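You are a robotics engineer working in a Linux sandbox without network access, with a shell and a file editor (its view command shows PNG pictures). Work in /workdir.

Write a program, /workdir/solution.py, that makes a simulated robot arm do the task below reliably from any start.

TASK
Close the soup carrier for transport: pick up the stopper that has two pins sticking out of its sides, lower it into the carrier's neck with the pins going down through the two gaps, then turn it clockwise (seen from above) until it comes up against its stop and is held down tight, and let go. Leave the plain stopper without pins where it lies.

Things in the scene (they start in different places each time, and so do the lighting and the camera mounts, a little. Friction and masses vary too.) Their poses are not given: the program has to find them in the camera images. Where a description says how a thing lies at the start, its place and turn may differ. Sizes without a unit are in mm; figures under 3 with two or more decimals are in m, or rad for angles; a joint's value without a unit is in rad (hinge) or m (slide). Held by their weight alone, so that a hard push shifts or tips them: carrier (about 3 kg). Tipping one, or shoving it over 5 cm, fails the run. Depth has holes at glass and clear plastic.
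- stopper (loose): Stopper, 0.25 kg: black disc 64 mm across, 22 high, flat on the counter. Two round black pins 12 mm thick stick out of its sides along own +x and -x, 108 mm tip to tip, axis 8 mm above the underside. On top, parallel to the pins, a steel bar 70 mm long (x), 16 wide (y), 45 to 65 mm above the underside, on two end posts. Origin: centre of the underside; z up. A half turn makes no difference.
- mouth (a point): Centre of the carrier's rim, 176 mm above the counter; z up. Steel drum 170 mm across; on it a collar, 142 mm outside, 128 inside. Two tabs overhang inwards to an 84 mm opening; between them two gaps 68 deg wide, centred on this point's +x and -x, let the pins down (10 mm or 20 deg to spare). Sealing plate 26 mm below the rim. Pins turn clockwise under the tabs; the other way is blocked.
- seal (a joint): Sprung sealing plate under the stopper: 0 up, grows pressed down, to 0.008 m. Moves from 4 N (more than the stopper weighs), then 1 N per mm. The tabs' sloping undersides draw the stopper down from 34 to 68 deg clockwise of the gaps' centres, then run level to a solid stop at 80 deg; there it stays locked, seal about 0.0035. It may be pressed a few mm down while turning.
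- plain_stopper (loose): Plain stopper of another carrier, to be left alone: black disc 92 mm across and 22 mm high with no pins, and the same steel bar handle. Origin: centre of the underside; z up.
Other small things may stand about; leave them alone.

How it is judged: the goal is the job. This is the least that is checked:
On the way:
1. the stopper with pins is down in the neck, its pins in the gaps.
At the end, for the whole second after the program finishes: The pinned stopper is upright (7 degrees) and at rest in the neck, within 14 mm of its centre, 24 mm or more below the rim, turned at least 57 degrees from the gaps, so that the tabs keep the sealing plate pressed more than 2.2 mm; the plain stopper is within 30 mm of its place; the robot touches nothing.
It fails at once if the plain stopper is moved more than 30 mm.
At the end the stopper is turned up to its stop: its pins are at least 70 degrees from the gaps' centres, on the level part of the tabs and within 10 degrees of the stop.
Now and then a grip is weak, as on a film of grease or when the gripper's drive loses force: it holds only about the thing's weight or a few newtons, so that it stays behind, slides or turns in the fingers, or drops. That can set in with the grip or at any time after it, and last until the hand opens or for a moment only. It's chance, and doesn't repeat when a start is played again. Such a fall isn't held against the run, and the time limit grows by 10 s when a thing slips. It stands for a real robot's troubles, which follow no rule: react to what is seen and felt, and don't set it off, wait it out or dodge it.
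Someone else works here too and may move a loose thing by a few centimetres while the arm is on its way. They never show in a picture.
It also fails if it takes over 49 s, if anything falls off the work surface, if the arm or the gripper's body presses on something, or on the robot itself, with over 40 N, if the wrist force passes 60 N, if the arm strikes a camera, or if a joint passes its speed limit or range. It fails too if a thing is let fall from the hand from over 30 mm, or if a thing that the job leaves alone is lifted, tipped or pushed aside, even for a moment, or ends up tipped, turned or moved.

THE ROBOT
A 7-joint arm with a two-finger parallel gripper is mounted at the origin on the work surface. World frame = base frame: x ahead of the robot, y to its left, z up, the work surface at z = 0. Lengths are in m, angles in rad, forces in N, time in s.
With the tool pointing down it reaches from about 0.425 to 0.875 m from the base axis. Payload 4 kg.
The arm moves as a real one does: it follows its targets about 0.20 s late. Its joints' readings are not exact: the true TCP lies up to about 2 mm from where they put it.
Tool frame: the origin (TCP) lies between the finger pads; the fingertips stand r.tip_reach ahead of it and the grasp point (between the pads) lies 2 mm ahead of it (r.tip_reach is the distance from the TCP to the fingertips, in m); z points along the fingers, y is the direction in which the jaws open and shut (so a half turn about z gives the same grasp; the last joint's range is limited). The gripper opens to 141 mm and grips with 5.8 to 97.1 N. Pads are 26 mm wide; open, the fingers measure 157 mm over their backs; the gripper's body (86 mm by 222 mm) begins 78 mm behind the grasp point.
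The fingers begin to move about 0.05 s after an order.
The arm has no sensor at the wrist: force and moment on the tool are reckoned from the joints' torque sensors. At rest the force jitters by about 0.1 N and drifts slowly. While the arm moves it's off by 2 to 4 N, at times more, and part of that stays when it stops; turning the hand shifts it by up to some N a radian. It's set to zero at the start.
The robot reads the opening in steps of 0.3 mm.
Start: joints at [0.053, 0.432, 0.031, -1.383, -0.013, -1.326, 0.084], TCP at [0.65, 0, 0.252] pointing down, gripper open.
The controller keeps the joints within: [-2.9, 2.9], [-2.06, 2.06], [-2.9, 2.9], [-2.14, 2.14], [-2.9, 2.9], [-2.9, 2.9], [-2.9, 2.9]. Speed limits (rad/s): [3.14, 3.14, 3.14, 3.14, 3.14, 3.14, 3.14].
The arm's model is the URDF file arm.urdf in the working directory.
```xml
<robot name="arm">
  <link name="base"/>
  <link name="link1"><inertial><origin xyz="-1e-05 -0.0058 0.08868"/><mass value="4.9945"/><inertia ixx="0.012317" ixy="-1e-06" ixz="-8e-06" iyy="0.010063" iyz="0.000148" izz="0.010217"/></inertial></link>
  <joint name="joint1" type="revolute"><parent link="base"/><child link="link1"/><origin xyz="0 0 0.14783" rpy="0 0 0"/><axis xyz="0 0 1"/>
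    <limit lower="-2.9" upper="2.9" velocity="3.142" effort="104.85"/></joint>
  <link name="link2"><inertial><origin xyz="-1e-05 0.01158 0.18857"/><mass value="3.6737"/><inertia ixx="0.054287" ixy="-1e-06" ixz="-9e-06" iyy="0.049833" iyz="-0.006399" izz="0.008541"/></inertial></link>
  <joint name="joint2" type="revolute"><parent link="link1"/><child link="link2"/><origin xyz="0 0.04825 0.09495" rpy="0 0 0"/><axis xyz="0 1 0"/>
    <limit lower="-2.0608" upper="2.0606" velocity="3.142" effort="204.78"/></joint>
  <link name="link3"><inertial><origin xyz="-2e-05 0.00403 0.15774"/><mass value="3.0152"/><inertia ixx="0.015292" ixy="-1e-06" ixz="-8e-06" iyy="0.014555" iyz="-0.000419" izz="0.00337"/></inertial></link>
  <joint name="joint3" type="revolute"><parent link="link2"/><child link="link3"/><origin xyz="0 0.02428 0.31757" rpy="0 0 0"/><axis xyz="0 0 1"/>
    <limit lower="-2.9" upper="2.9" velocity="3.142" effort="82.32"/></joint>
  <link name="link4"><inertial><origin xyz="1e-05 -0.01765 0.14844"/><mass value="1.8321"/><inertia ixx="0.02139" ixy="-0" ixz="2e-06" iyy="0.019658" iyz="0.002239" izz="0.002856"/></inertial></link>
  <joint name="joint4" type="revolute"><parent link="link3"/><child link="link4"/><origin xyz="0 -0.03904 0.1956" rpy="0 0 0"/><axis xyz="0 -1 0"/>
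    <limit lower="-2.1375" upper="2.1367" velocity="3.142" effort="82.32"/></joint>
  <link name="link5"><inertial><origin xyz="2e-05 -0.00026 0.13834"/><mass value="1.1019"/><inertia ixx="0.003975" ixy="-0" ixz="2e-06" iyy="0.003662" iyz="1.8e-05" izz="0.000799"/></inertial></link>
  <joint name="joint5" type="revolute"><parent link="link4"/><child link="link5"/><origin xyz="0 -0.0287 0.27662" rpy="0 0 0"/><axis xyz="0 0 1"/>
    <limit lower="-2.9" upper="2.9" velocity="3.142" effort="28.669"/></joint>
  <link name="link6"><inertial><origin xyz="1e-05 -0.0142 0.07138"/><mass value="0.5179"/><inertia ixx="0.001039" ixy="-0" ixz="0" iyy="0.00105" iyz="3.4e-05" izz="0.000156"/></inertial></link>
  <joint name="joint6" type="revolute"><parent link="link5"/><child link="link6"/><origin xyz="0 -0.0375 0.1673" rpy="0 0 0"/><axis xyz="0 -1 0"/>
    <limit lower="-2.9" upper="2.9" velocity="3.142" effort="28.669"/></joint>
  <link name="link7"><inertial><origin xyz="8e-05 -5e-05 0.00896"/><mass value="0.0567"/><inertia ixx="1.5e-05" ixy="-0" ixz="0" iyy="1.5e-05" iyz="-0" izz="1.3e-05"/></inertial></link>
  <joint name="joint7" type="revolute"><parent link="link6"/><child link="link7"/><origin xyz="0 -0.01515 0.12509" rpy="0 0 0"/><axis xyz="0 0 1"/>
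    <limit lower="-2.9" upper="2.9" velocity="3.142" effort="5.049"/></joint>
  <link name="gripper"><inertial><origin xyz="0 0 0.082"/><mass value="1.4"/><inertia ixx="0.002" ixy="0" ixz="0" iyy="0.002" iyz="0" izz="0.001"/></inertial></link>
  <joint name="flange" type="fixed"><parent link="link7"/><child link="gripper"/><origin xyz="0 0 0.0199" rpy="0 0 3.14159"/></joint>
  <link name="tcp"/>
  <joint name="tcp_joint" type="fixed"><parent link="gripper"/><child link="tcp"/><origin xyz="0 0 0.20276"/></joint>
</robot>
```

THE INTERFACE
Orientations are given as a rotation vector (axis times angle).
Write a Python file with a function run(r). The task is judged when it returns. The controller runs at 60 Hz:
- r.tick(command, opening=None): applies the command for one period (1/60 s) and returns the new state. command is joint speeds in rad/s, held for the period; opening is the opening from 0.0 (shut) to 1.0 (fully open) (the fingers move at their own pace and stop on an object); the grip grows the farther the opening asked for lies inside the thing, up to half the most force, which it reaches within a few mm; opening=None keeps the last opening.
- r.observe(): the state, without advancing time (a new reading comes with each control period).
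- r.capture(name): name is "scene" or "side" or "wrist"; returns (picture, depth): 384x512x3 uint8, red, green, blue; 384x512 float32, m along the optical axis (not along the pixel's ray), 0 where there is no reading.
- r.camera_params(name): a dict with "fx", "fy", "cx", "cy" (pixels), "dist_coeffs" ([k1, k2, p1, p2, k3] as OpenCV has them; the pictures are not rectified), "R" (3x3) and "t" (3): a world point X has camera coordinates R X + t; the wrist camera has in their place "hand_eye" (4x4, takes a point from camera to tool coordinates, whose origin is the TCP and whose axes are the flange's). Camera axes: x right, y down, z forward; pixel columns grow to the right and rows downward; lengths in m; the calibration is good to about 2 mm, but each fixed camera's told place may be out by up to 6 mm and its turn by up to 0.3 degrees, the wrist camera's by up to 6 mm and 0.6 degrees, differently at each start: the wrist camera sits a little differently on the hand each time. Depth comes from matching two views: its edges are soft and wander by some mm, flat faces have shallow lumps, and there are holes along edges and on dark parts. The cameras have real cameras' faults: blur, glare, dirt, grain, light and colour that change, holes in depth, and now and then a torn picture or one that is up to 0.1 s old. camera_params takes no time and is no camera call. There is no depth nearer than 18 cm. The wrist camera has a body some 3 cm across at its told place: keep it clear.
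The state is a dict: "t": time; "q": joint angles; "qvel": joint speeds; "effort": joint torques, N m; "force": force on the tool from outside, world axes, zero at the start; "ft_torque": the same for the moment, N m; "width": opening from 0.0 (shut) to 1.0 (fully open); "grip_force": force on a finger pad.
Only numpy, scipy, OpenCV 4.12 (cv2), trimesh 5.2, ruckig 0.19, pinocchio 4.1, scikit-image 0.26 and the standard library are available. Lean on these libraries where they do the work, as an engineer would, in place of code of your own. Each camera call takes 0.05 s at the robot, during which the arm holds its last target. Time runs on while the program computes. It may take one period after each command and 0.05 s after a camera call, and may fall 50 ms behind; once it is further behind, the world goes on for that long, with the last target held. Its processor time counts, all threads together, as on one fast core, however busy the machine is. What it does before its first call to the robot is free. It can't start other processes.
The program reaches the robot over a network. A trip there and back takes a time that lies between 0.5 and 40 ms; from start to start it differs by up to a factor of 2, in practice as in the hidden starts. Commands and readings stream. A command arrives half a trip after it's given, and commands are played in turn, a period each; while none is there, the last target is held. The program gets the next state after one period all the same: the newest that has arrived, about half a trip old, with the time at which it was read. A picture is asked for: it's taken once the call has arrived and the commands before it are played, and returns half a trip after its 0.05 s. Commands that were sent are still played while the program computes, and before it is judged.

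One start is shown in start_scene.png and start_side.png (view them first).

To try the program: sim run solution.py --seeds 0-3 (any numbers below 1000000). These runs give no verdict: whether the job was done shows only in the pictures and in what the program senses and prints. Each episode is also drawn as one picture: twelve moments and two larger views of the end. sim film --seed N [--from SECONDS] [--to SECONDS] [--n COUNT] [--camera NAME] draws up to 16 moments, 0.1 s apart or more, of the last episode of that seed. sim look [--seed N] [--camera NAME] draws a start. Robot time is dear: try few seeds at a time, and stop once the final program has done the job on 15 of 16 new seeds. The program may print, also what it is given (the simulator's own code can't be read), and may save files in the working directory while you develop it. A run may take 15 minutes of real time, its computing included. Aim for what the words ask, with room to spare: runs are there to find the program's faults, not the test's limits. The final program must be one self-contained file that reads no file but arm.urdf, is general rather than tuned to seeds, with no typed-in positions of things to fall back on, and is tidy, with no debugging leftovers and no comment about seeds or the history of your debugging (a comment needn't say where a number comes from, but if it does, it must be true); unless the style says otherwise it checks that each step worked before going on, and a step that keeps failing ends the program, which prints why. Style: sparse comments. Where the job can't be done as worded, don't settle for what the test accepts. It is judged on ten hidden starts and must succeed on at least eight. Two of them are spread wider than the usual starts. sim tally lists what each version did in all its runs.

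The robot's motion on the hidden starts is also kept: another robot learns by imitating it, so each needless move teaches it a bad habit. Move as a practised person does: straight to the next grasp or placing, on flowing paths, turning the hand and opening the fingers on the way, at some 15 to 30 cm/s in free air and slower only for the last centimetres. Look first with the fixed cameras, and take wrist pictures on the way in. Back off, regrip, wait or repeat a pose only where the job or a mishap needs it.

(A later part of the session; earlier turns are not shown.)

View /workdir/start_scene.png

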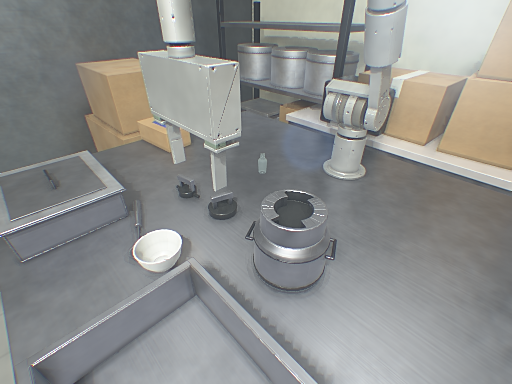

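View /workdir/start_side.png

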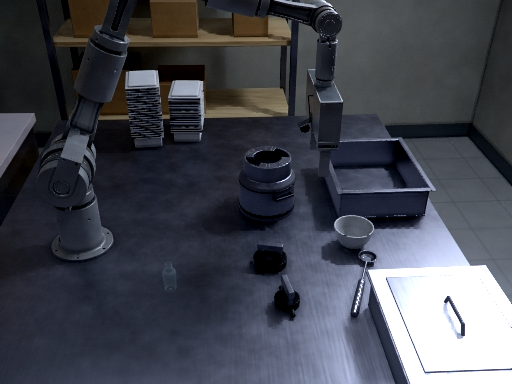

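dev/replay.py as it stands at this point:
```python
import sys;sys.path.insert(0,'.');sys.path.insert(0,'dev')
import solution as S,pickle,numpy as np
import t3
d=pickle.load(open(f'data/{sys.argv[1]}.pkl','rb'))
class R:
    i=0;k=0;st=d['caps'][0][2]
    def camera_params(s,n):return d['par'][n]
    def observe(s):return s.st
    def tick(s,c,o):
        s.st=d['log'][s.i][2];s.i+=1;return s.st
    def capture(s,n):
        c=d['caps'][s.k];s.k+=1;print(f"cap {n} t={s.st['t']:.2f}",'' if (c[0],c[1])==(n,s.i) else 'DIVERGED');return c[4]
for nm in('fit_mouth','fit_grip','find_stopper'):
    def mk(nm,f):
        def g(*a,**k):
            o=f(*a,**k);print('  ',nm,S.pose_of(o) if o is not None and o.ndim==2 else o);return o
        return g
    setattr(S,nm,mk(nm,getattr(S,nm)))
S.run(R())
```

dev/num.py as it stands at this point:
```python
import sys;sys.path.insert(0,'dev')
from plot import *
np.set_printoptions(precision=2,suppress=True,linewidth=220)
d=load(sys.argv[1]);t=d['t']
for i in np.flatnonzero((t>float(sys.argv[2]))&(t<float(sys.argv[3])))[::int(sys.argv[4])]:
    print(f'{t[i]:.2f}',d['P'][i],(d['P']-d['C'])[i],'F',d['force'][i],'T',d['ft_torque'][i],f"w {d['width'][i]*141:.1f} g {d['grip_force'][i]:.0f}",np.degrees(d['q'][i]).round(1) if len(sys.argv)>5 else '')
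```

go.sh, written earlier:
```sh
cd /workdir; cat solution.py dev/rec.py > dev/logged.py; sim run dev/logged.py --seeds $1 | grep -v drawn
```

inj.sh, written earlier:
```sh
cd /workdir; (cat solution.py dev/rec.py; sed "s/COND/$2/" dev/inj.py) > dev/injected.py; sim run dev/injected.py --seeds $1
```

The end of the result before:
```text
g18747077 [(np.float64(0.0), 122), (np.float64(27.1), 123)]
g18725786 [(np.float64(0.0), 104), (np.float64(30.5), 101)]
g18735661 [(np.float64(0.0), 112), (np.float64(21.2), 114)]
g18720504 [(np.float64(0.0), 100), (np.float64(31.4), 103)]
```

```bash
cd /workdir; bash dev/go.sh 122,104,112,100; ls -t pics | head -4
```

```text
seed 122: ran (14.03 s, 0.28 s of it while the program computed)
  peaks (forces smoothed over 0.04 s; joint_speed as a share of its limit): {'wrist_N': 8.65, 'joint_speed': 0.48}; upsets: ['stopper was moved 25 mm at 0.9 s']
  printed:
    At 4.4 s the stopper did not lift cleanly; looking again.
    Locked: turned 76.7 deg, 29.3 mm below the rim, 0.8 mm off centre.
    log r19033683
seed 104: ran (12.23 s, 0.33 s of it while the program computed)
  peaks (forces smoothed over 0.04 s; joint_speed as a share of its limit): {'wrist_N': 9.3, 'joint_speed': 0.42}
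  printed:
    Locked: turned 76.0 deg, 29.3 mm below the rim, 2.7 mm off centre.
    log r19030525
seed 112: ran (11.5 s, 0.24 s of it while the program computed)
  peaks (forces smoothed over 0.04 s; joint_speed as a share of its limit): {'wrist_N': 7.59, 'joint_speed': 0.44}
  printed:
    Locked: turned 77.5 deg, 29.4 mm below the rim, 1.7 mm off centre.
    log r19029984
seed 100: ran (11.21 s, 0.33 s of it while the program computed)
  peaks (forces smoothed over 0.04 s; joint_speed as a share of its limit): {'wrist_N': 6.7, 'joint_speed': 0.46}
  printed:
    Locked: turned 75.2 deg, 29.6 mm below the rim, 0.4 mm off centre.
    log r19029971
4 run
film_54_122.png
film_54_112.png
film_54_104.png
film_54_100.png
```

```bash
cd /workdir; export OMP_NUM_THREADS=1; python dev/replay.py r19033683 | grep -v "fit \[\|narrow"; python dev/plot.py r19033683;  python dev/replay.py r19029971 | grep -v "fit \[\|narrow" | tail -14; python dev/num.py r19029971 8.3 9.4 3
```

View /workdir/pics/film_54_122.png

View /workdir/pics/p.png

```text
cap wrist t=0.05 
cap scene t=0.05 
cap side t=0.05 
   fit_mouth [0.4869 0.0603 0.1744 0.     0.     0.3679]
cap wrist t=0.79 
   find_stopper [ 0.6382 -0.0016 -0.0001 -0.      0.      1.7228]
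cap wrist t=1.29 
   find_stopper [ 0.6359 -0.0258  0.0003 -0.      0.      1.7201]
cap wrist t=2.23 
   find_stopper [ 0.6364 -0.0259  0.0001 -0.      0.      1.728 ]
cap wrist t=3.36 
   fit_grip [ 0.0003  0.     -0.0617 -0.      0.      1.5708]
At 4.4 s the stopper did not lift cleanly; looking again.
cap wrist t=4.88 
   find_stopper [ 0.6363 -0.0269  0.     -0.      0.      1.724 ]
cap wrist t=7.68 
   fit_grip [ 0.0001  0.     -0.0573 -0.      0.      1.5708]
cap wrist t=8.38 
   fit_mouth [0.4858 0.0562 0.1756 0.     0.     0.3589]
   fit_grip [ 0.      0.     -0.0572 -0.      0.      1.5708]
cap wrist t=9.65 DIVERGED
   fit_mouth [0.4856 0.0567 0.1758 0.     0.     0.3513]
   fit_grip [ 0.0002  0.     -0.0572 -0.      0.      1.5708]
cap wrist t=12.63 
   fit_mouth [0.4867 0.058  0.1762 0.     0.     0.3369]
   find_stopper [0.4858 0.058  0.147  0.     0.     2.1398]
Locked: turned 76.7 deg, 29.3 mm below the rim, 0.8 mm off centre.
cap wrist t=2.77 
   find_stopper [ 0.6655 -0.0624 -0.0001  0.     -0.      1.7913]
cap wrist t=4.83 
   fit_grip [-0.0012  0.     -0.0583 -0.      0.      0.    ]
cap wrist t=5.53 
   fit_mouth [0.5669 0.1235 0.1759 0.     0.     0.1841]
   fit_grip [-0.0009  0.     -0.0582 -0.      0.      0.    ]
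cap wrist t=6.73 
   fit_mouth [0.5669 0.1233 0.1759 0.     0.     0.1909]
   fit_grip [-0.0012  0.     -0.0583 -0.      0.      0.    ]
cap wrist t=9.81 
   fit_mouth [0.567  0.1228 0.1747 0.     0.     0.1559]
   find_stopper [ 0.5667  0.1225  0.1452 -0.      0.      1.9844]
Locked: turned 75.2 deg, 29.6 mm below the rim, 0.4 mm off centre.
8.31 [567.4  121.92 202.82 -62.63] [ 1.03 -6.72 -0.58  2.99] F [-2.37 -0.7   5.5 ] T [-0.45  0.34  0.05] w 15.8 g 49 
8.36 [567.35 121.94 202.8  -63.48] [ 0.95 -6.78 -0.6   2.89] F [-3.46 -0.92  5.85] T [-0.45  0.44  0.05] w 15.8 g 49 
8.41 [567.29 121.99 202.79 -64.29] [ 0.87 -6.78 -0.61  2.83] F [-4.06  0.11  6.01] T [-0.4   0.51  0.02] w 15.8 g 49 
8.46 [567.19 122.03 202.77 -65.05] [ 0.72 -6.81 -0.63  2.82] F [-3.7  -0.51  6.09] T [-0.43  0.54  0.1 ] w 15.8 g 49 
8.51 [567.06 122.   202.76 -65.69] [ 0.43 -6.95 -0.64  2.93] F [-5.06 -0.86  7.03] T [-0.37  0.71  0.41] w 15.8 g 49 
8.56 [567.11 122.18 202.76 -66.41] [ 0.18 -1.96 -0.21  1.57] F [-4.05 -1.22  6.59] T [-0.38  0.58  0.38] w 15.8 g 49 
8.61 [567.18 122.48 202.75 -67.07] [ 0.11  0.48 -0.02  0.63] F [-3.35  0.21  6.58] T [-0.31  0.36  0.29] w 15.8 g 49 
8.66 [567.13 122.47 202.75 -67.39] [ 0.06  0.47 -0.03  0.3 ] F [-2.42  0.98  6.9 ] T [-0.21  0.15  0.36] w 15.8 g 49 
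8.71 [567.14 122.38 202.76 -67.57] [ 0.07  0.38 -0.02  0.13] F [-3.08  2.75  6.52] T [0.23 0.37 0.26] w 15.8 g 49 
8.76 [567.11 122.46 202.81 -67.57] [0.04 0.46 0.03 0.13] F [-2.9   0.94  5.36] T [-0.23  0.32  0.29] w 15.8 g 49 
8.81 [567.12 122.42 202.83 -67.59] [0.05 0.43 0.06 0.1 ] F [-3.25  1.66  5.21] T [0.06 0.44 0.31] w 15.8 g 49 
8.86 [567.12 122.44 202.84 -67.59] [0.05 0.44 0.07 0.1 ] F [-3.38  1.16  4.56] T [-0.01  0.45  0.32] w 15.8 g 49 
8.91 [567.5  122.74 202.57 -68.06] [ 0.43  0.75 -0.2  -0.37] F [-2.87  1.66  0.07] T [ 0.1   0.18 -0.06] w 18.9 g 0 
8.96 [567.48 122.88 202.45 -68.12] [ 0.41  0.88 -0.32 -0.43] F [-3.39  2.15  1.  ] T [ 0.12  0.25 -0.05] w 24.8 g 0 
9.01 [567.45 122.8  202.45 -68.03] [ 0.37  0.8  -0.32 -0.33] F [-3.43  2.47  1.17] T [ 0.15  0.26 -0.07] w 31.3 g 0 
9.06 [567.5  122.59 202.5  -67.95] [ 0.42  0.6  -0.28 -0.25] F [-3.15  2.6   1.24] T [ 0.15  0.23 -0.07] w 38.1 g 0 
9.11 [567.55 122.33 202.53 -67.89] [ 0.48  0.33 -1.31 -0.2 ] F [-3.47  2.22  1.32] T [ 0.13  0.26 -0.06] w 45.3 g 0 
9.16 [567.58 122.15 202.57 -67.85] [ 0.5   0.15 -4.39 -0.15] F [-3.65  2.18  1.21] T [ 0.13  0.26 -0.05] w 52.4 g 0 
9.21 [567.58 122.03 202.58 -67.81] [ 0.51  0.04 -9.33 -0.11] F [-2.98  2.12  1.38] T [ 0.14  0.24 -0.06] w 59.2 g 0 
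9.26 [567.11 121.8  202.66 -67.78] [  0.05  -0.19 -15.68  -0.09] F [-2.72  2.51  1.08] T [ 0.15  0.21 -0.07] w 62.3 g 0 
9.31 [566.16 121.46 203.79 -67.76] [ -0.91  -0.53 -22.02  -0.07] F [-3.09  0.7  -0.57] T [0.04 0.24 0.  ] w 63.6 g 0 
9.36 [565.54 121.25 206.96 -67.73] [ -1.53  -0.74 -26.81  -0.04] F [-3.45  2.41 -1.31] T [ 0.13  0.23 -0.07] w 63.9 g 0 
Traceback (most recent call last):
  File "/workdir/dev/plot.py", line 26, in <module>
    cv2.imwrite('pics/p.png',np.vstack([panel(t[k],y[k],n) for n,y in(('z',np.c_[d['P'][:,2],d['C'][:,2]]),('yaw',np.c_[d['P'][:,3],d['C'][:,3]]),('vel',np.c_[V[:,:3],np.linalg.norm(V[:,:3],axis=1)]),('err',(d['P']-d['C']).clip(-4,4)),('F',d['force']),('Tz',np.c_[d['ft_torque'][:,2],d['effort'][:,6]]),('w',(d['width']*141).clip(0,30)),('grip',d['grip_force']))]))
                                        ~~~~~^^^^^^^^^^^^^
  File "/workdir/dev/plot.py", line 19, in panel
    y0=int(H-5-(0-lo)/(hi-lo)*(H-10));cv2.line(im,(0,y0),(W,y0),(200,200,200))
                                      ~~~~~~~~^^^^^^^^^^^^^^^^^^^^^^^^^^^^^^^^
cv2.error: OpenCV(4.12.0) :-1: error: (-5:Bad argument) in function 'line'
> Overload resolution failed:
>  - Can't parse 'pt1'. Sequence item with index 1 has a wrong type
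>  - Can't parse 'pt1'. Sequence item with index 1 has a wrong type
```

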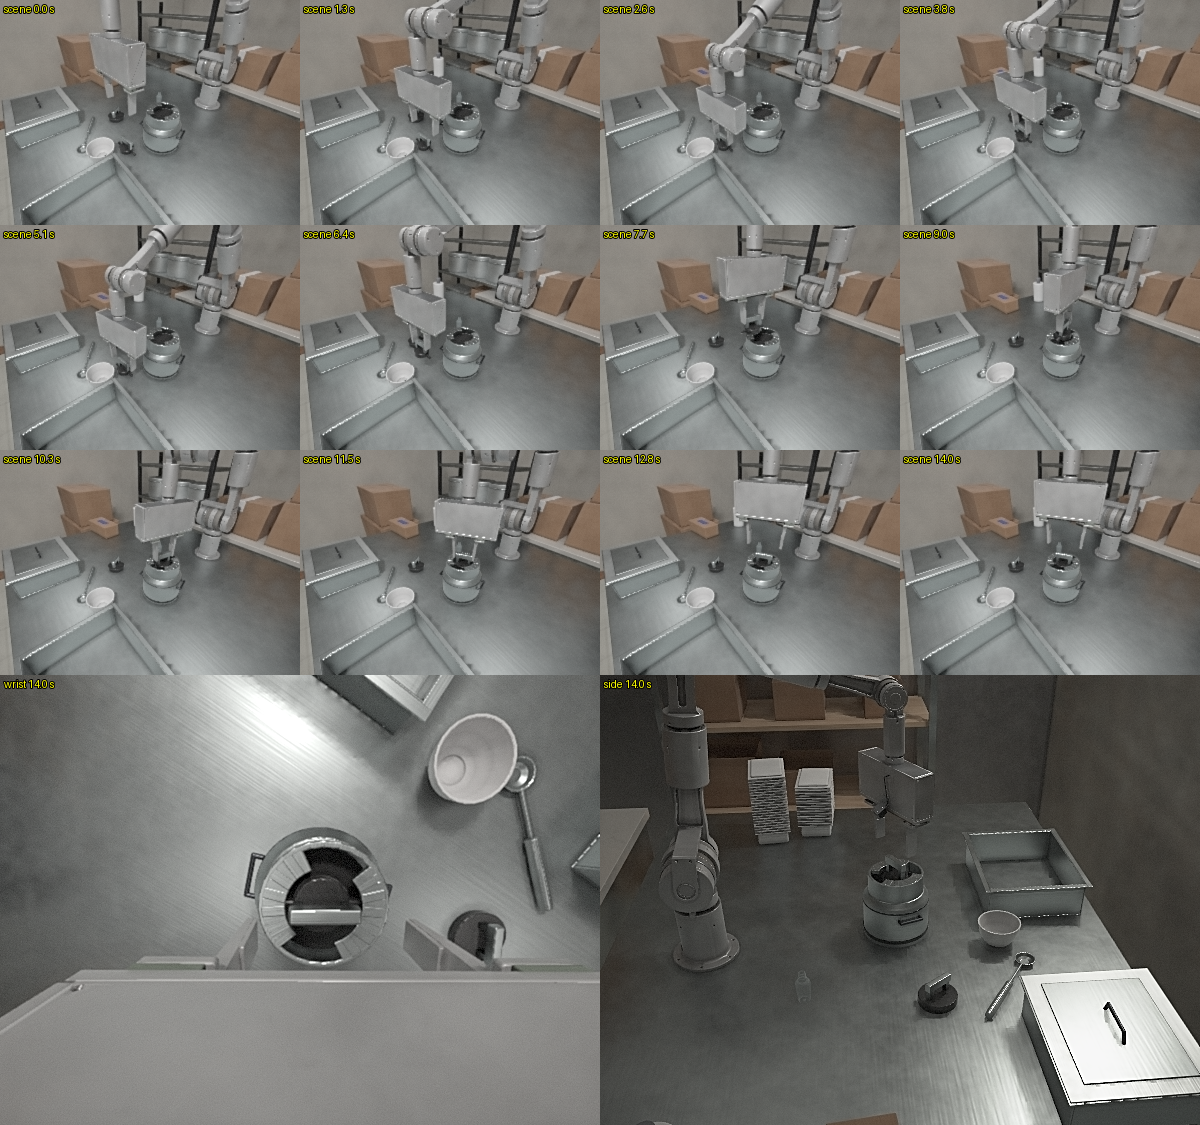

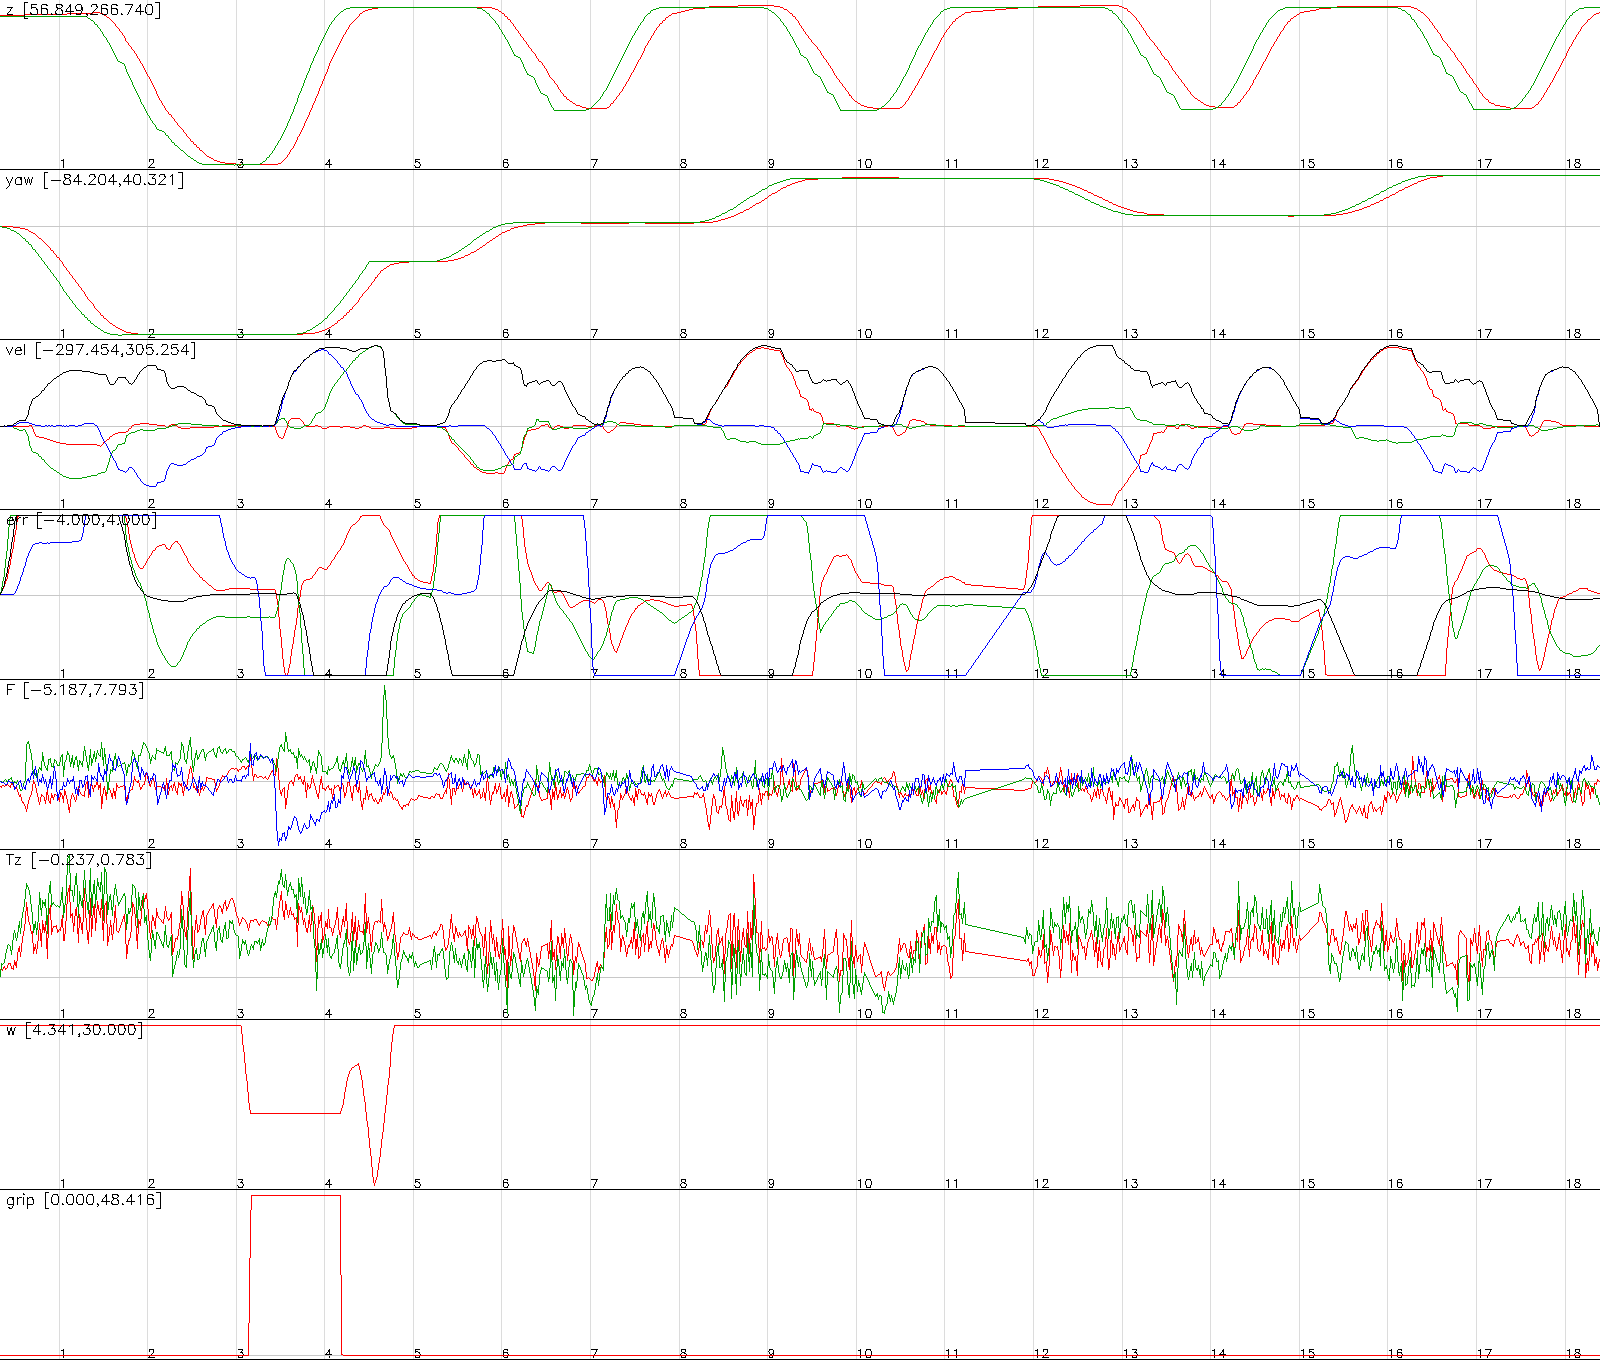

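```bash
cd /workdir; sed -i 's/y0=int(H-5-(0-lo)\/(hi-lo)\*(H-10))/y0=int(np.clip(H-5-(0-lo)\/(hi-lo)*(H-10),-5,999))/' dev/plot.py; bash dev/inj.sh 15 "h[2]>0.085"; bash dev/inj.sh 16 "d<0.07"; bash dev/inj.sh 17 "d<0.32 and h[2]>0.2"; bash dev/inj.sh 18 "d<0.035"
cat > dev/blk.py <<'E'

_og=Job.over_gaps;_n=[0]
def _over(self,z):
    p=_og(self,z)
    if _n[0]==0:
        p[5]+=0.7
        if z<RIM_Z: _n[0]=1
    return p
Job.over_gaps=_over
E
cat solution.py dev/rec.py dev/blk.py > dev/injected.py; sim run dev/injected.py --seeds 19
```

```text
seed 15: ran (14.75 s, 0.36 s of it while the program computed)
  peaks (forces smoothed over 0.04 s; joint_speed as a share of its limit): {'wrist_N': 7.65, 'joint_speed': 0.5}
  printed:
    inject at 3.84 [ 0.471 -0.191  0.088] d 0.318
    At 4.2 s the stopper slipped out of the fingers; looking again.
    Locked: turned 76.6 deg, 29.5 mm below the rim, 0.2 mm off centre.
    log r19089525
seed 15 drawn, picture: /workdir/pics/film_55_15.png
1 run
seed 16: ran (13.82 s, 1.29 s of it while the program computed)
  peaks (forces smoothed over 0.04 s; joint_speed as a share of its limit): {'wrist_N': 4.86, 'joint_speed': 0.26}; upsets: ['stopper was moved 20 mm at 1.4 s']
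  printed:
    inject at 5.82 [0.488 0.165 0.264] d 0.067
    At 6.2 s the stopper slipped out of the fingers; looking again.
    At 10.0 s the wrist camera doesn't see the pinned stopper; looking again.
    Stopped: the pinned stopper is out of sight or has toppled over.
    log r19120763
seed 16 drawn, picture: /workdir/pics/film_56_16.png
1 run
seed 17: ran (11.12 s, 1.22 s of it while the program computed)
  peaks (forces smoothed over 0.04 s; joint_speed as a share of its limit): {'wrist_N': 6.62, 'joint_speed': 0.42}
  printed:
    inject at 4.12 [ 0.444 -0.053  0.201] d 0.259
    At 4.5 s the stopper slipped out of the fingers; looking again.
    At 7.3 s the wrist camera doesn't see the pinned stopper; looking again.
    Stopped: the pinned stopper is out of sight or has toppled over.
    log r19143677
seed 17 drawn, picture: /workdir/pics/film_57_17.png
1 run
seed 18: ran (15.78 s, 0.28 s of it while the program computed)
  peaks (forces smoothed over 0.04 s; joint_speed as a share of its limit): {'wrist_N': 7.04, 'joint_speed': 0.48}; upsets: ['stopper was moved 35 mm at 1.2 s']
  printed:
    inject at 5.17 [0.495 0.243 0.263] d 0.034
    At 5.6 s the stopper slipped out of the fingers; looking again.
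    At 8.2 s the grip gave way while turning; looking again.
    Locked: turned 75.7 deg, 29.4 mm below the rim, 1.0 mm off centre.
    log r19169707
seed 18 drawn, picture: /workdir/pics/film_58_18.png
1 run
seed 19: ran (13.24 s, 0.23 s of it while the program computed)
  peaks (forces smoothed over 0.04 s; joint_speed as a share of its limit): {'wrist_N': 31.82, 'joint_speed': 0.42}
  printed:
    Locked: turned 77.3 deg, 29.4 mm below the rim, 0.6 mm off centre.
    log r19189495
seed 19 drawn, picture: /workdir/pics/film_59_19.png
1 run
```

View /workdir/pics/film_56_16.png

View /workdir/pics/film_57_17.png

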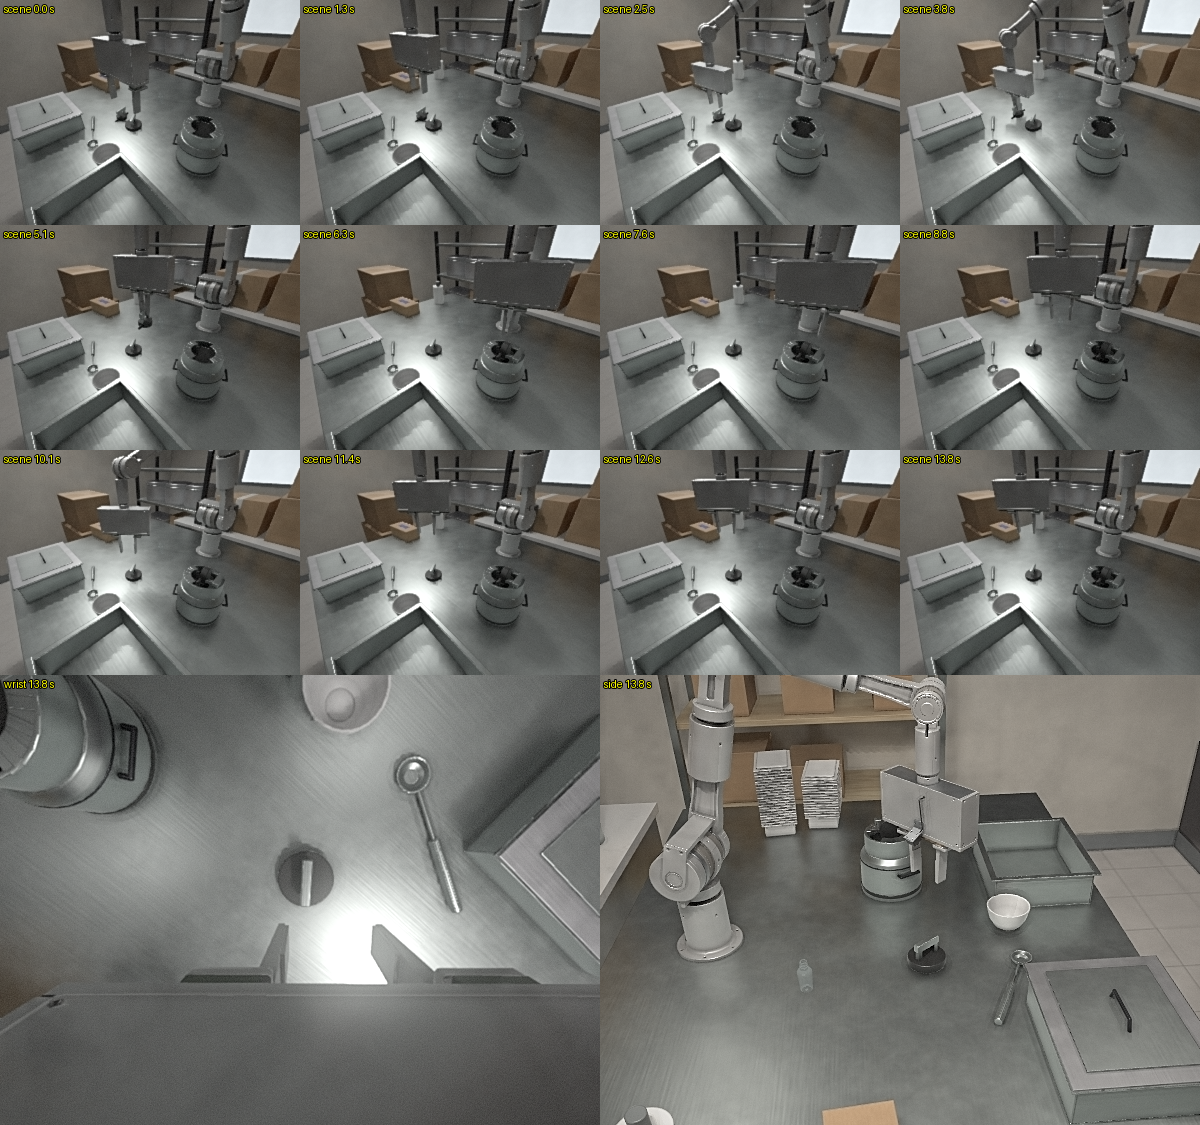

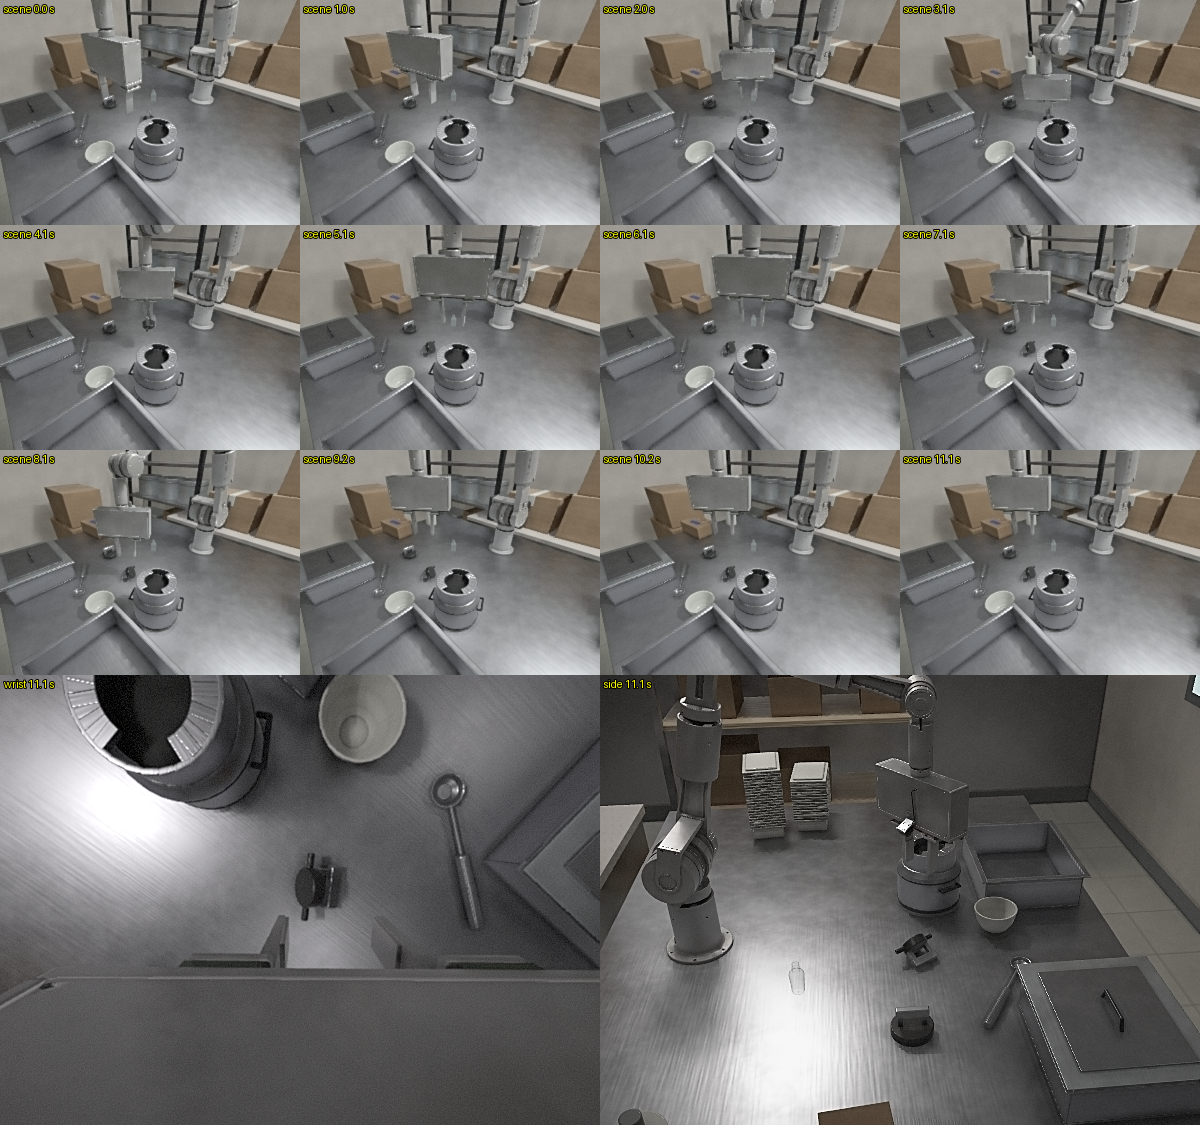

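```bash
cd /workdir; export OMP_NUM_THREADS=1; python dev/replay.py r19120763 | sed -n '/slipped/,$p' | head -24; python dev/plot.py r19120763; python dev/num.py r19169707 7.3 8.3 4; python dev/plot.py r19120763
```

View /workdir/pics/w.png

```text
At 6.2 s the stopper slipped out of the fingers; looking again.
cap wrist t=6.77 
   fit_mouth [0.4737 0.2269 0.1758 0.     0.     0.5172]
      fit [ 0.4732  0.2739  0.1605  0.6833  0.3605 -3.0635] 0.58 0.027s
      fit [ 0.4732  0.2739  0.1605  0.6833  0.3605 -3.0635] 0.58 0.026s
   find_stopper None
cap scene t=7.30 
cap side t=7.30 
   fit_mouth [0.4771 0.2312 0.1745 0.     0.     0.4481]
      fit [ 0.4797  0.2414  0.1457 -3.063 ] 0.5 0.019s
      fit [ 0.4771  0.228   0.1471 -3.1871] 0.79 0.020s
      narrow 0.82
      narrow 0.0
      fit [ 0.5464 -0.114  -0.0004 -2.3337] 0.8 0.017s
      fit [ 0.5321 -0.1375  0.0027 -2.5414] 0.77 0.020s
      narrow 0.0
      narrow 0.23
      fit [ 0.4017 -0.6229  0.0205  2.8575] 0.59 0.015s
      fit [ 0.4105 -0.6288  0.0238  2.71  ] 0.67 0.022s
      narrow 0.22
      narrow 0.65
      fit [0.4766 0.2443 0.1664 3.1214] 0.0 0.021s
      fit [0.471  0.2284 0.1392 3.0074] 0.74 0.023s
      narrow 0.45
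7.32 [483.94 267.73 207.38  14.35] [-0.62  2.05  0.72  0.31] F [-0.79 -1.78  0.46] T [0.02 0.07 0.31] w 36.9 g 0 
7.38 [484.37 266.95 207.14  14.25] [-0.2   1.26  0.48  0.22] F [-1.27 -2.02  0.65] T [0.07 0.11 0.41] w 27.3 g 0 
7.45 [484.69 266.33 207.01  14.18] [0.13 0.64 0.35 0.14] F [-0.75 -1.33  0.09] T [-0.01  0.    0.27] w 18.0 g 0 
7.52 [484.72 265.77 207.02  14.29] [0.15 0.08 0.35 0.26] F [-0.52 -1.    0.63] T [0.17 0.1  0.21] w 15.8 g 48 
7.63 [484.71 265.77 206.96  14.28] [0.15 0.09 1.03 0.25] F [-0.77 -1.15  0.7 ] T [0.04 0.09 0.2 ] w 15.8 g 48 
7.70 [484.71 265.77 206.85  14.28] [0.15 0.08 2.65 0.24] F [-0.92 -1.45  1.14] T [0.   0.14 0.25] w 15.8 g 48 
7.77 [484.71 265.78 206.26  14.28] [0.15 0.1  3.62 0.24] F [-0.51 -2.07  1.59] T [-0.07  0.15  0.23] w 15.8 g 48 
7.83 [484.73 265.78 205.3   14.28] [ 4.43 -4.09  3.08  0.33] F [-1.02 -1.91  2.79] T [-0.03  0.25  0.23] w 15.8 g 48 
7.90 [484.71 265.77 204.29  14.18] [ 5.39 -5.12  2.07  1.39] F [-0.85 -1.34  3.76] T [0.03 0.2  0.27] w 15.8 g 48 
7.97 [484.64 265.78 203.57  13.68] [ 6.33 -6.09  1.35  3.39] F [-0.6  -2.03  4.96] T [0.01 0.05 0.42] w 15.8 g 48 
8.03 [484.59 265.7  202.91  12.55] [ 7.27 -7.13  0.69  6.09] F [-1.01 -1.33  6.07] T [-0.12 -0.07  0.35] w 15.8 g 48 
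8.10 [484.33 265.71 202.18  10.64] [ 2.22 -2.44 -0.4   0.75] F [-0.51 -0.99  1.84] T [-0.12 -0.08  0.25] w 15.8 g 19 
8.17 [484.15 265.76 202.     9.49] [-0.45  0.07 -0.76 -2.65] F [ 0.52 -0.53  1.01] T [-0.15 -0.11  0.05] w 15.8 g 18 
8.23 [484.16 265.74 201.99   9.56] [-0.44  0.05 -0.77 -2.58] F [ 0.12 -0.25  1.39] T [-0.13 -0.04  0.01] w 15.8 g 18
```

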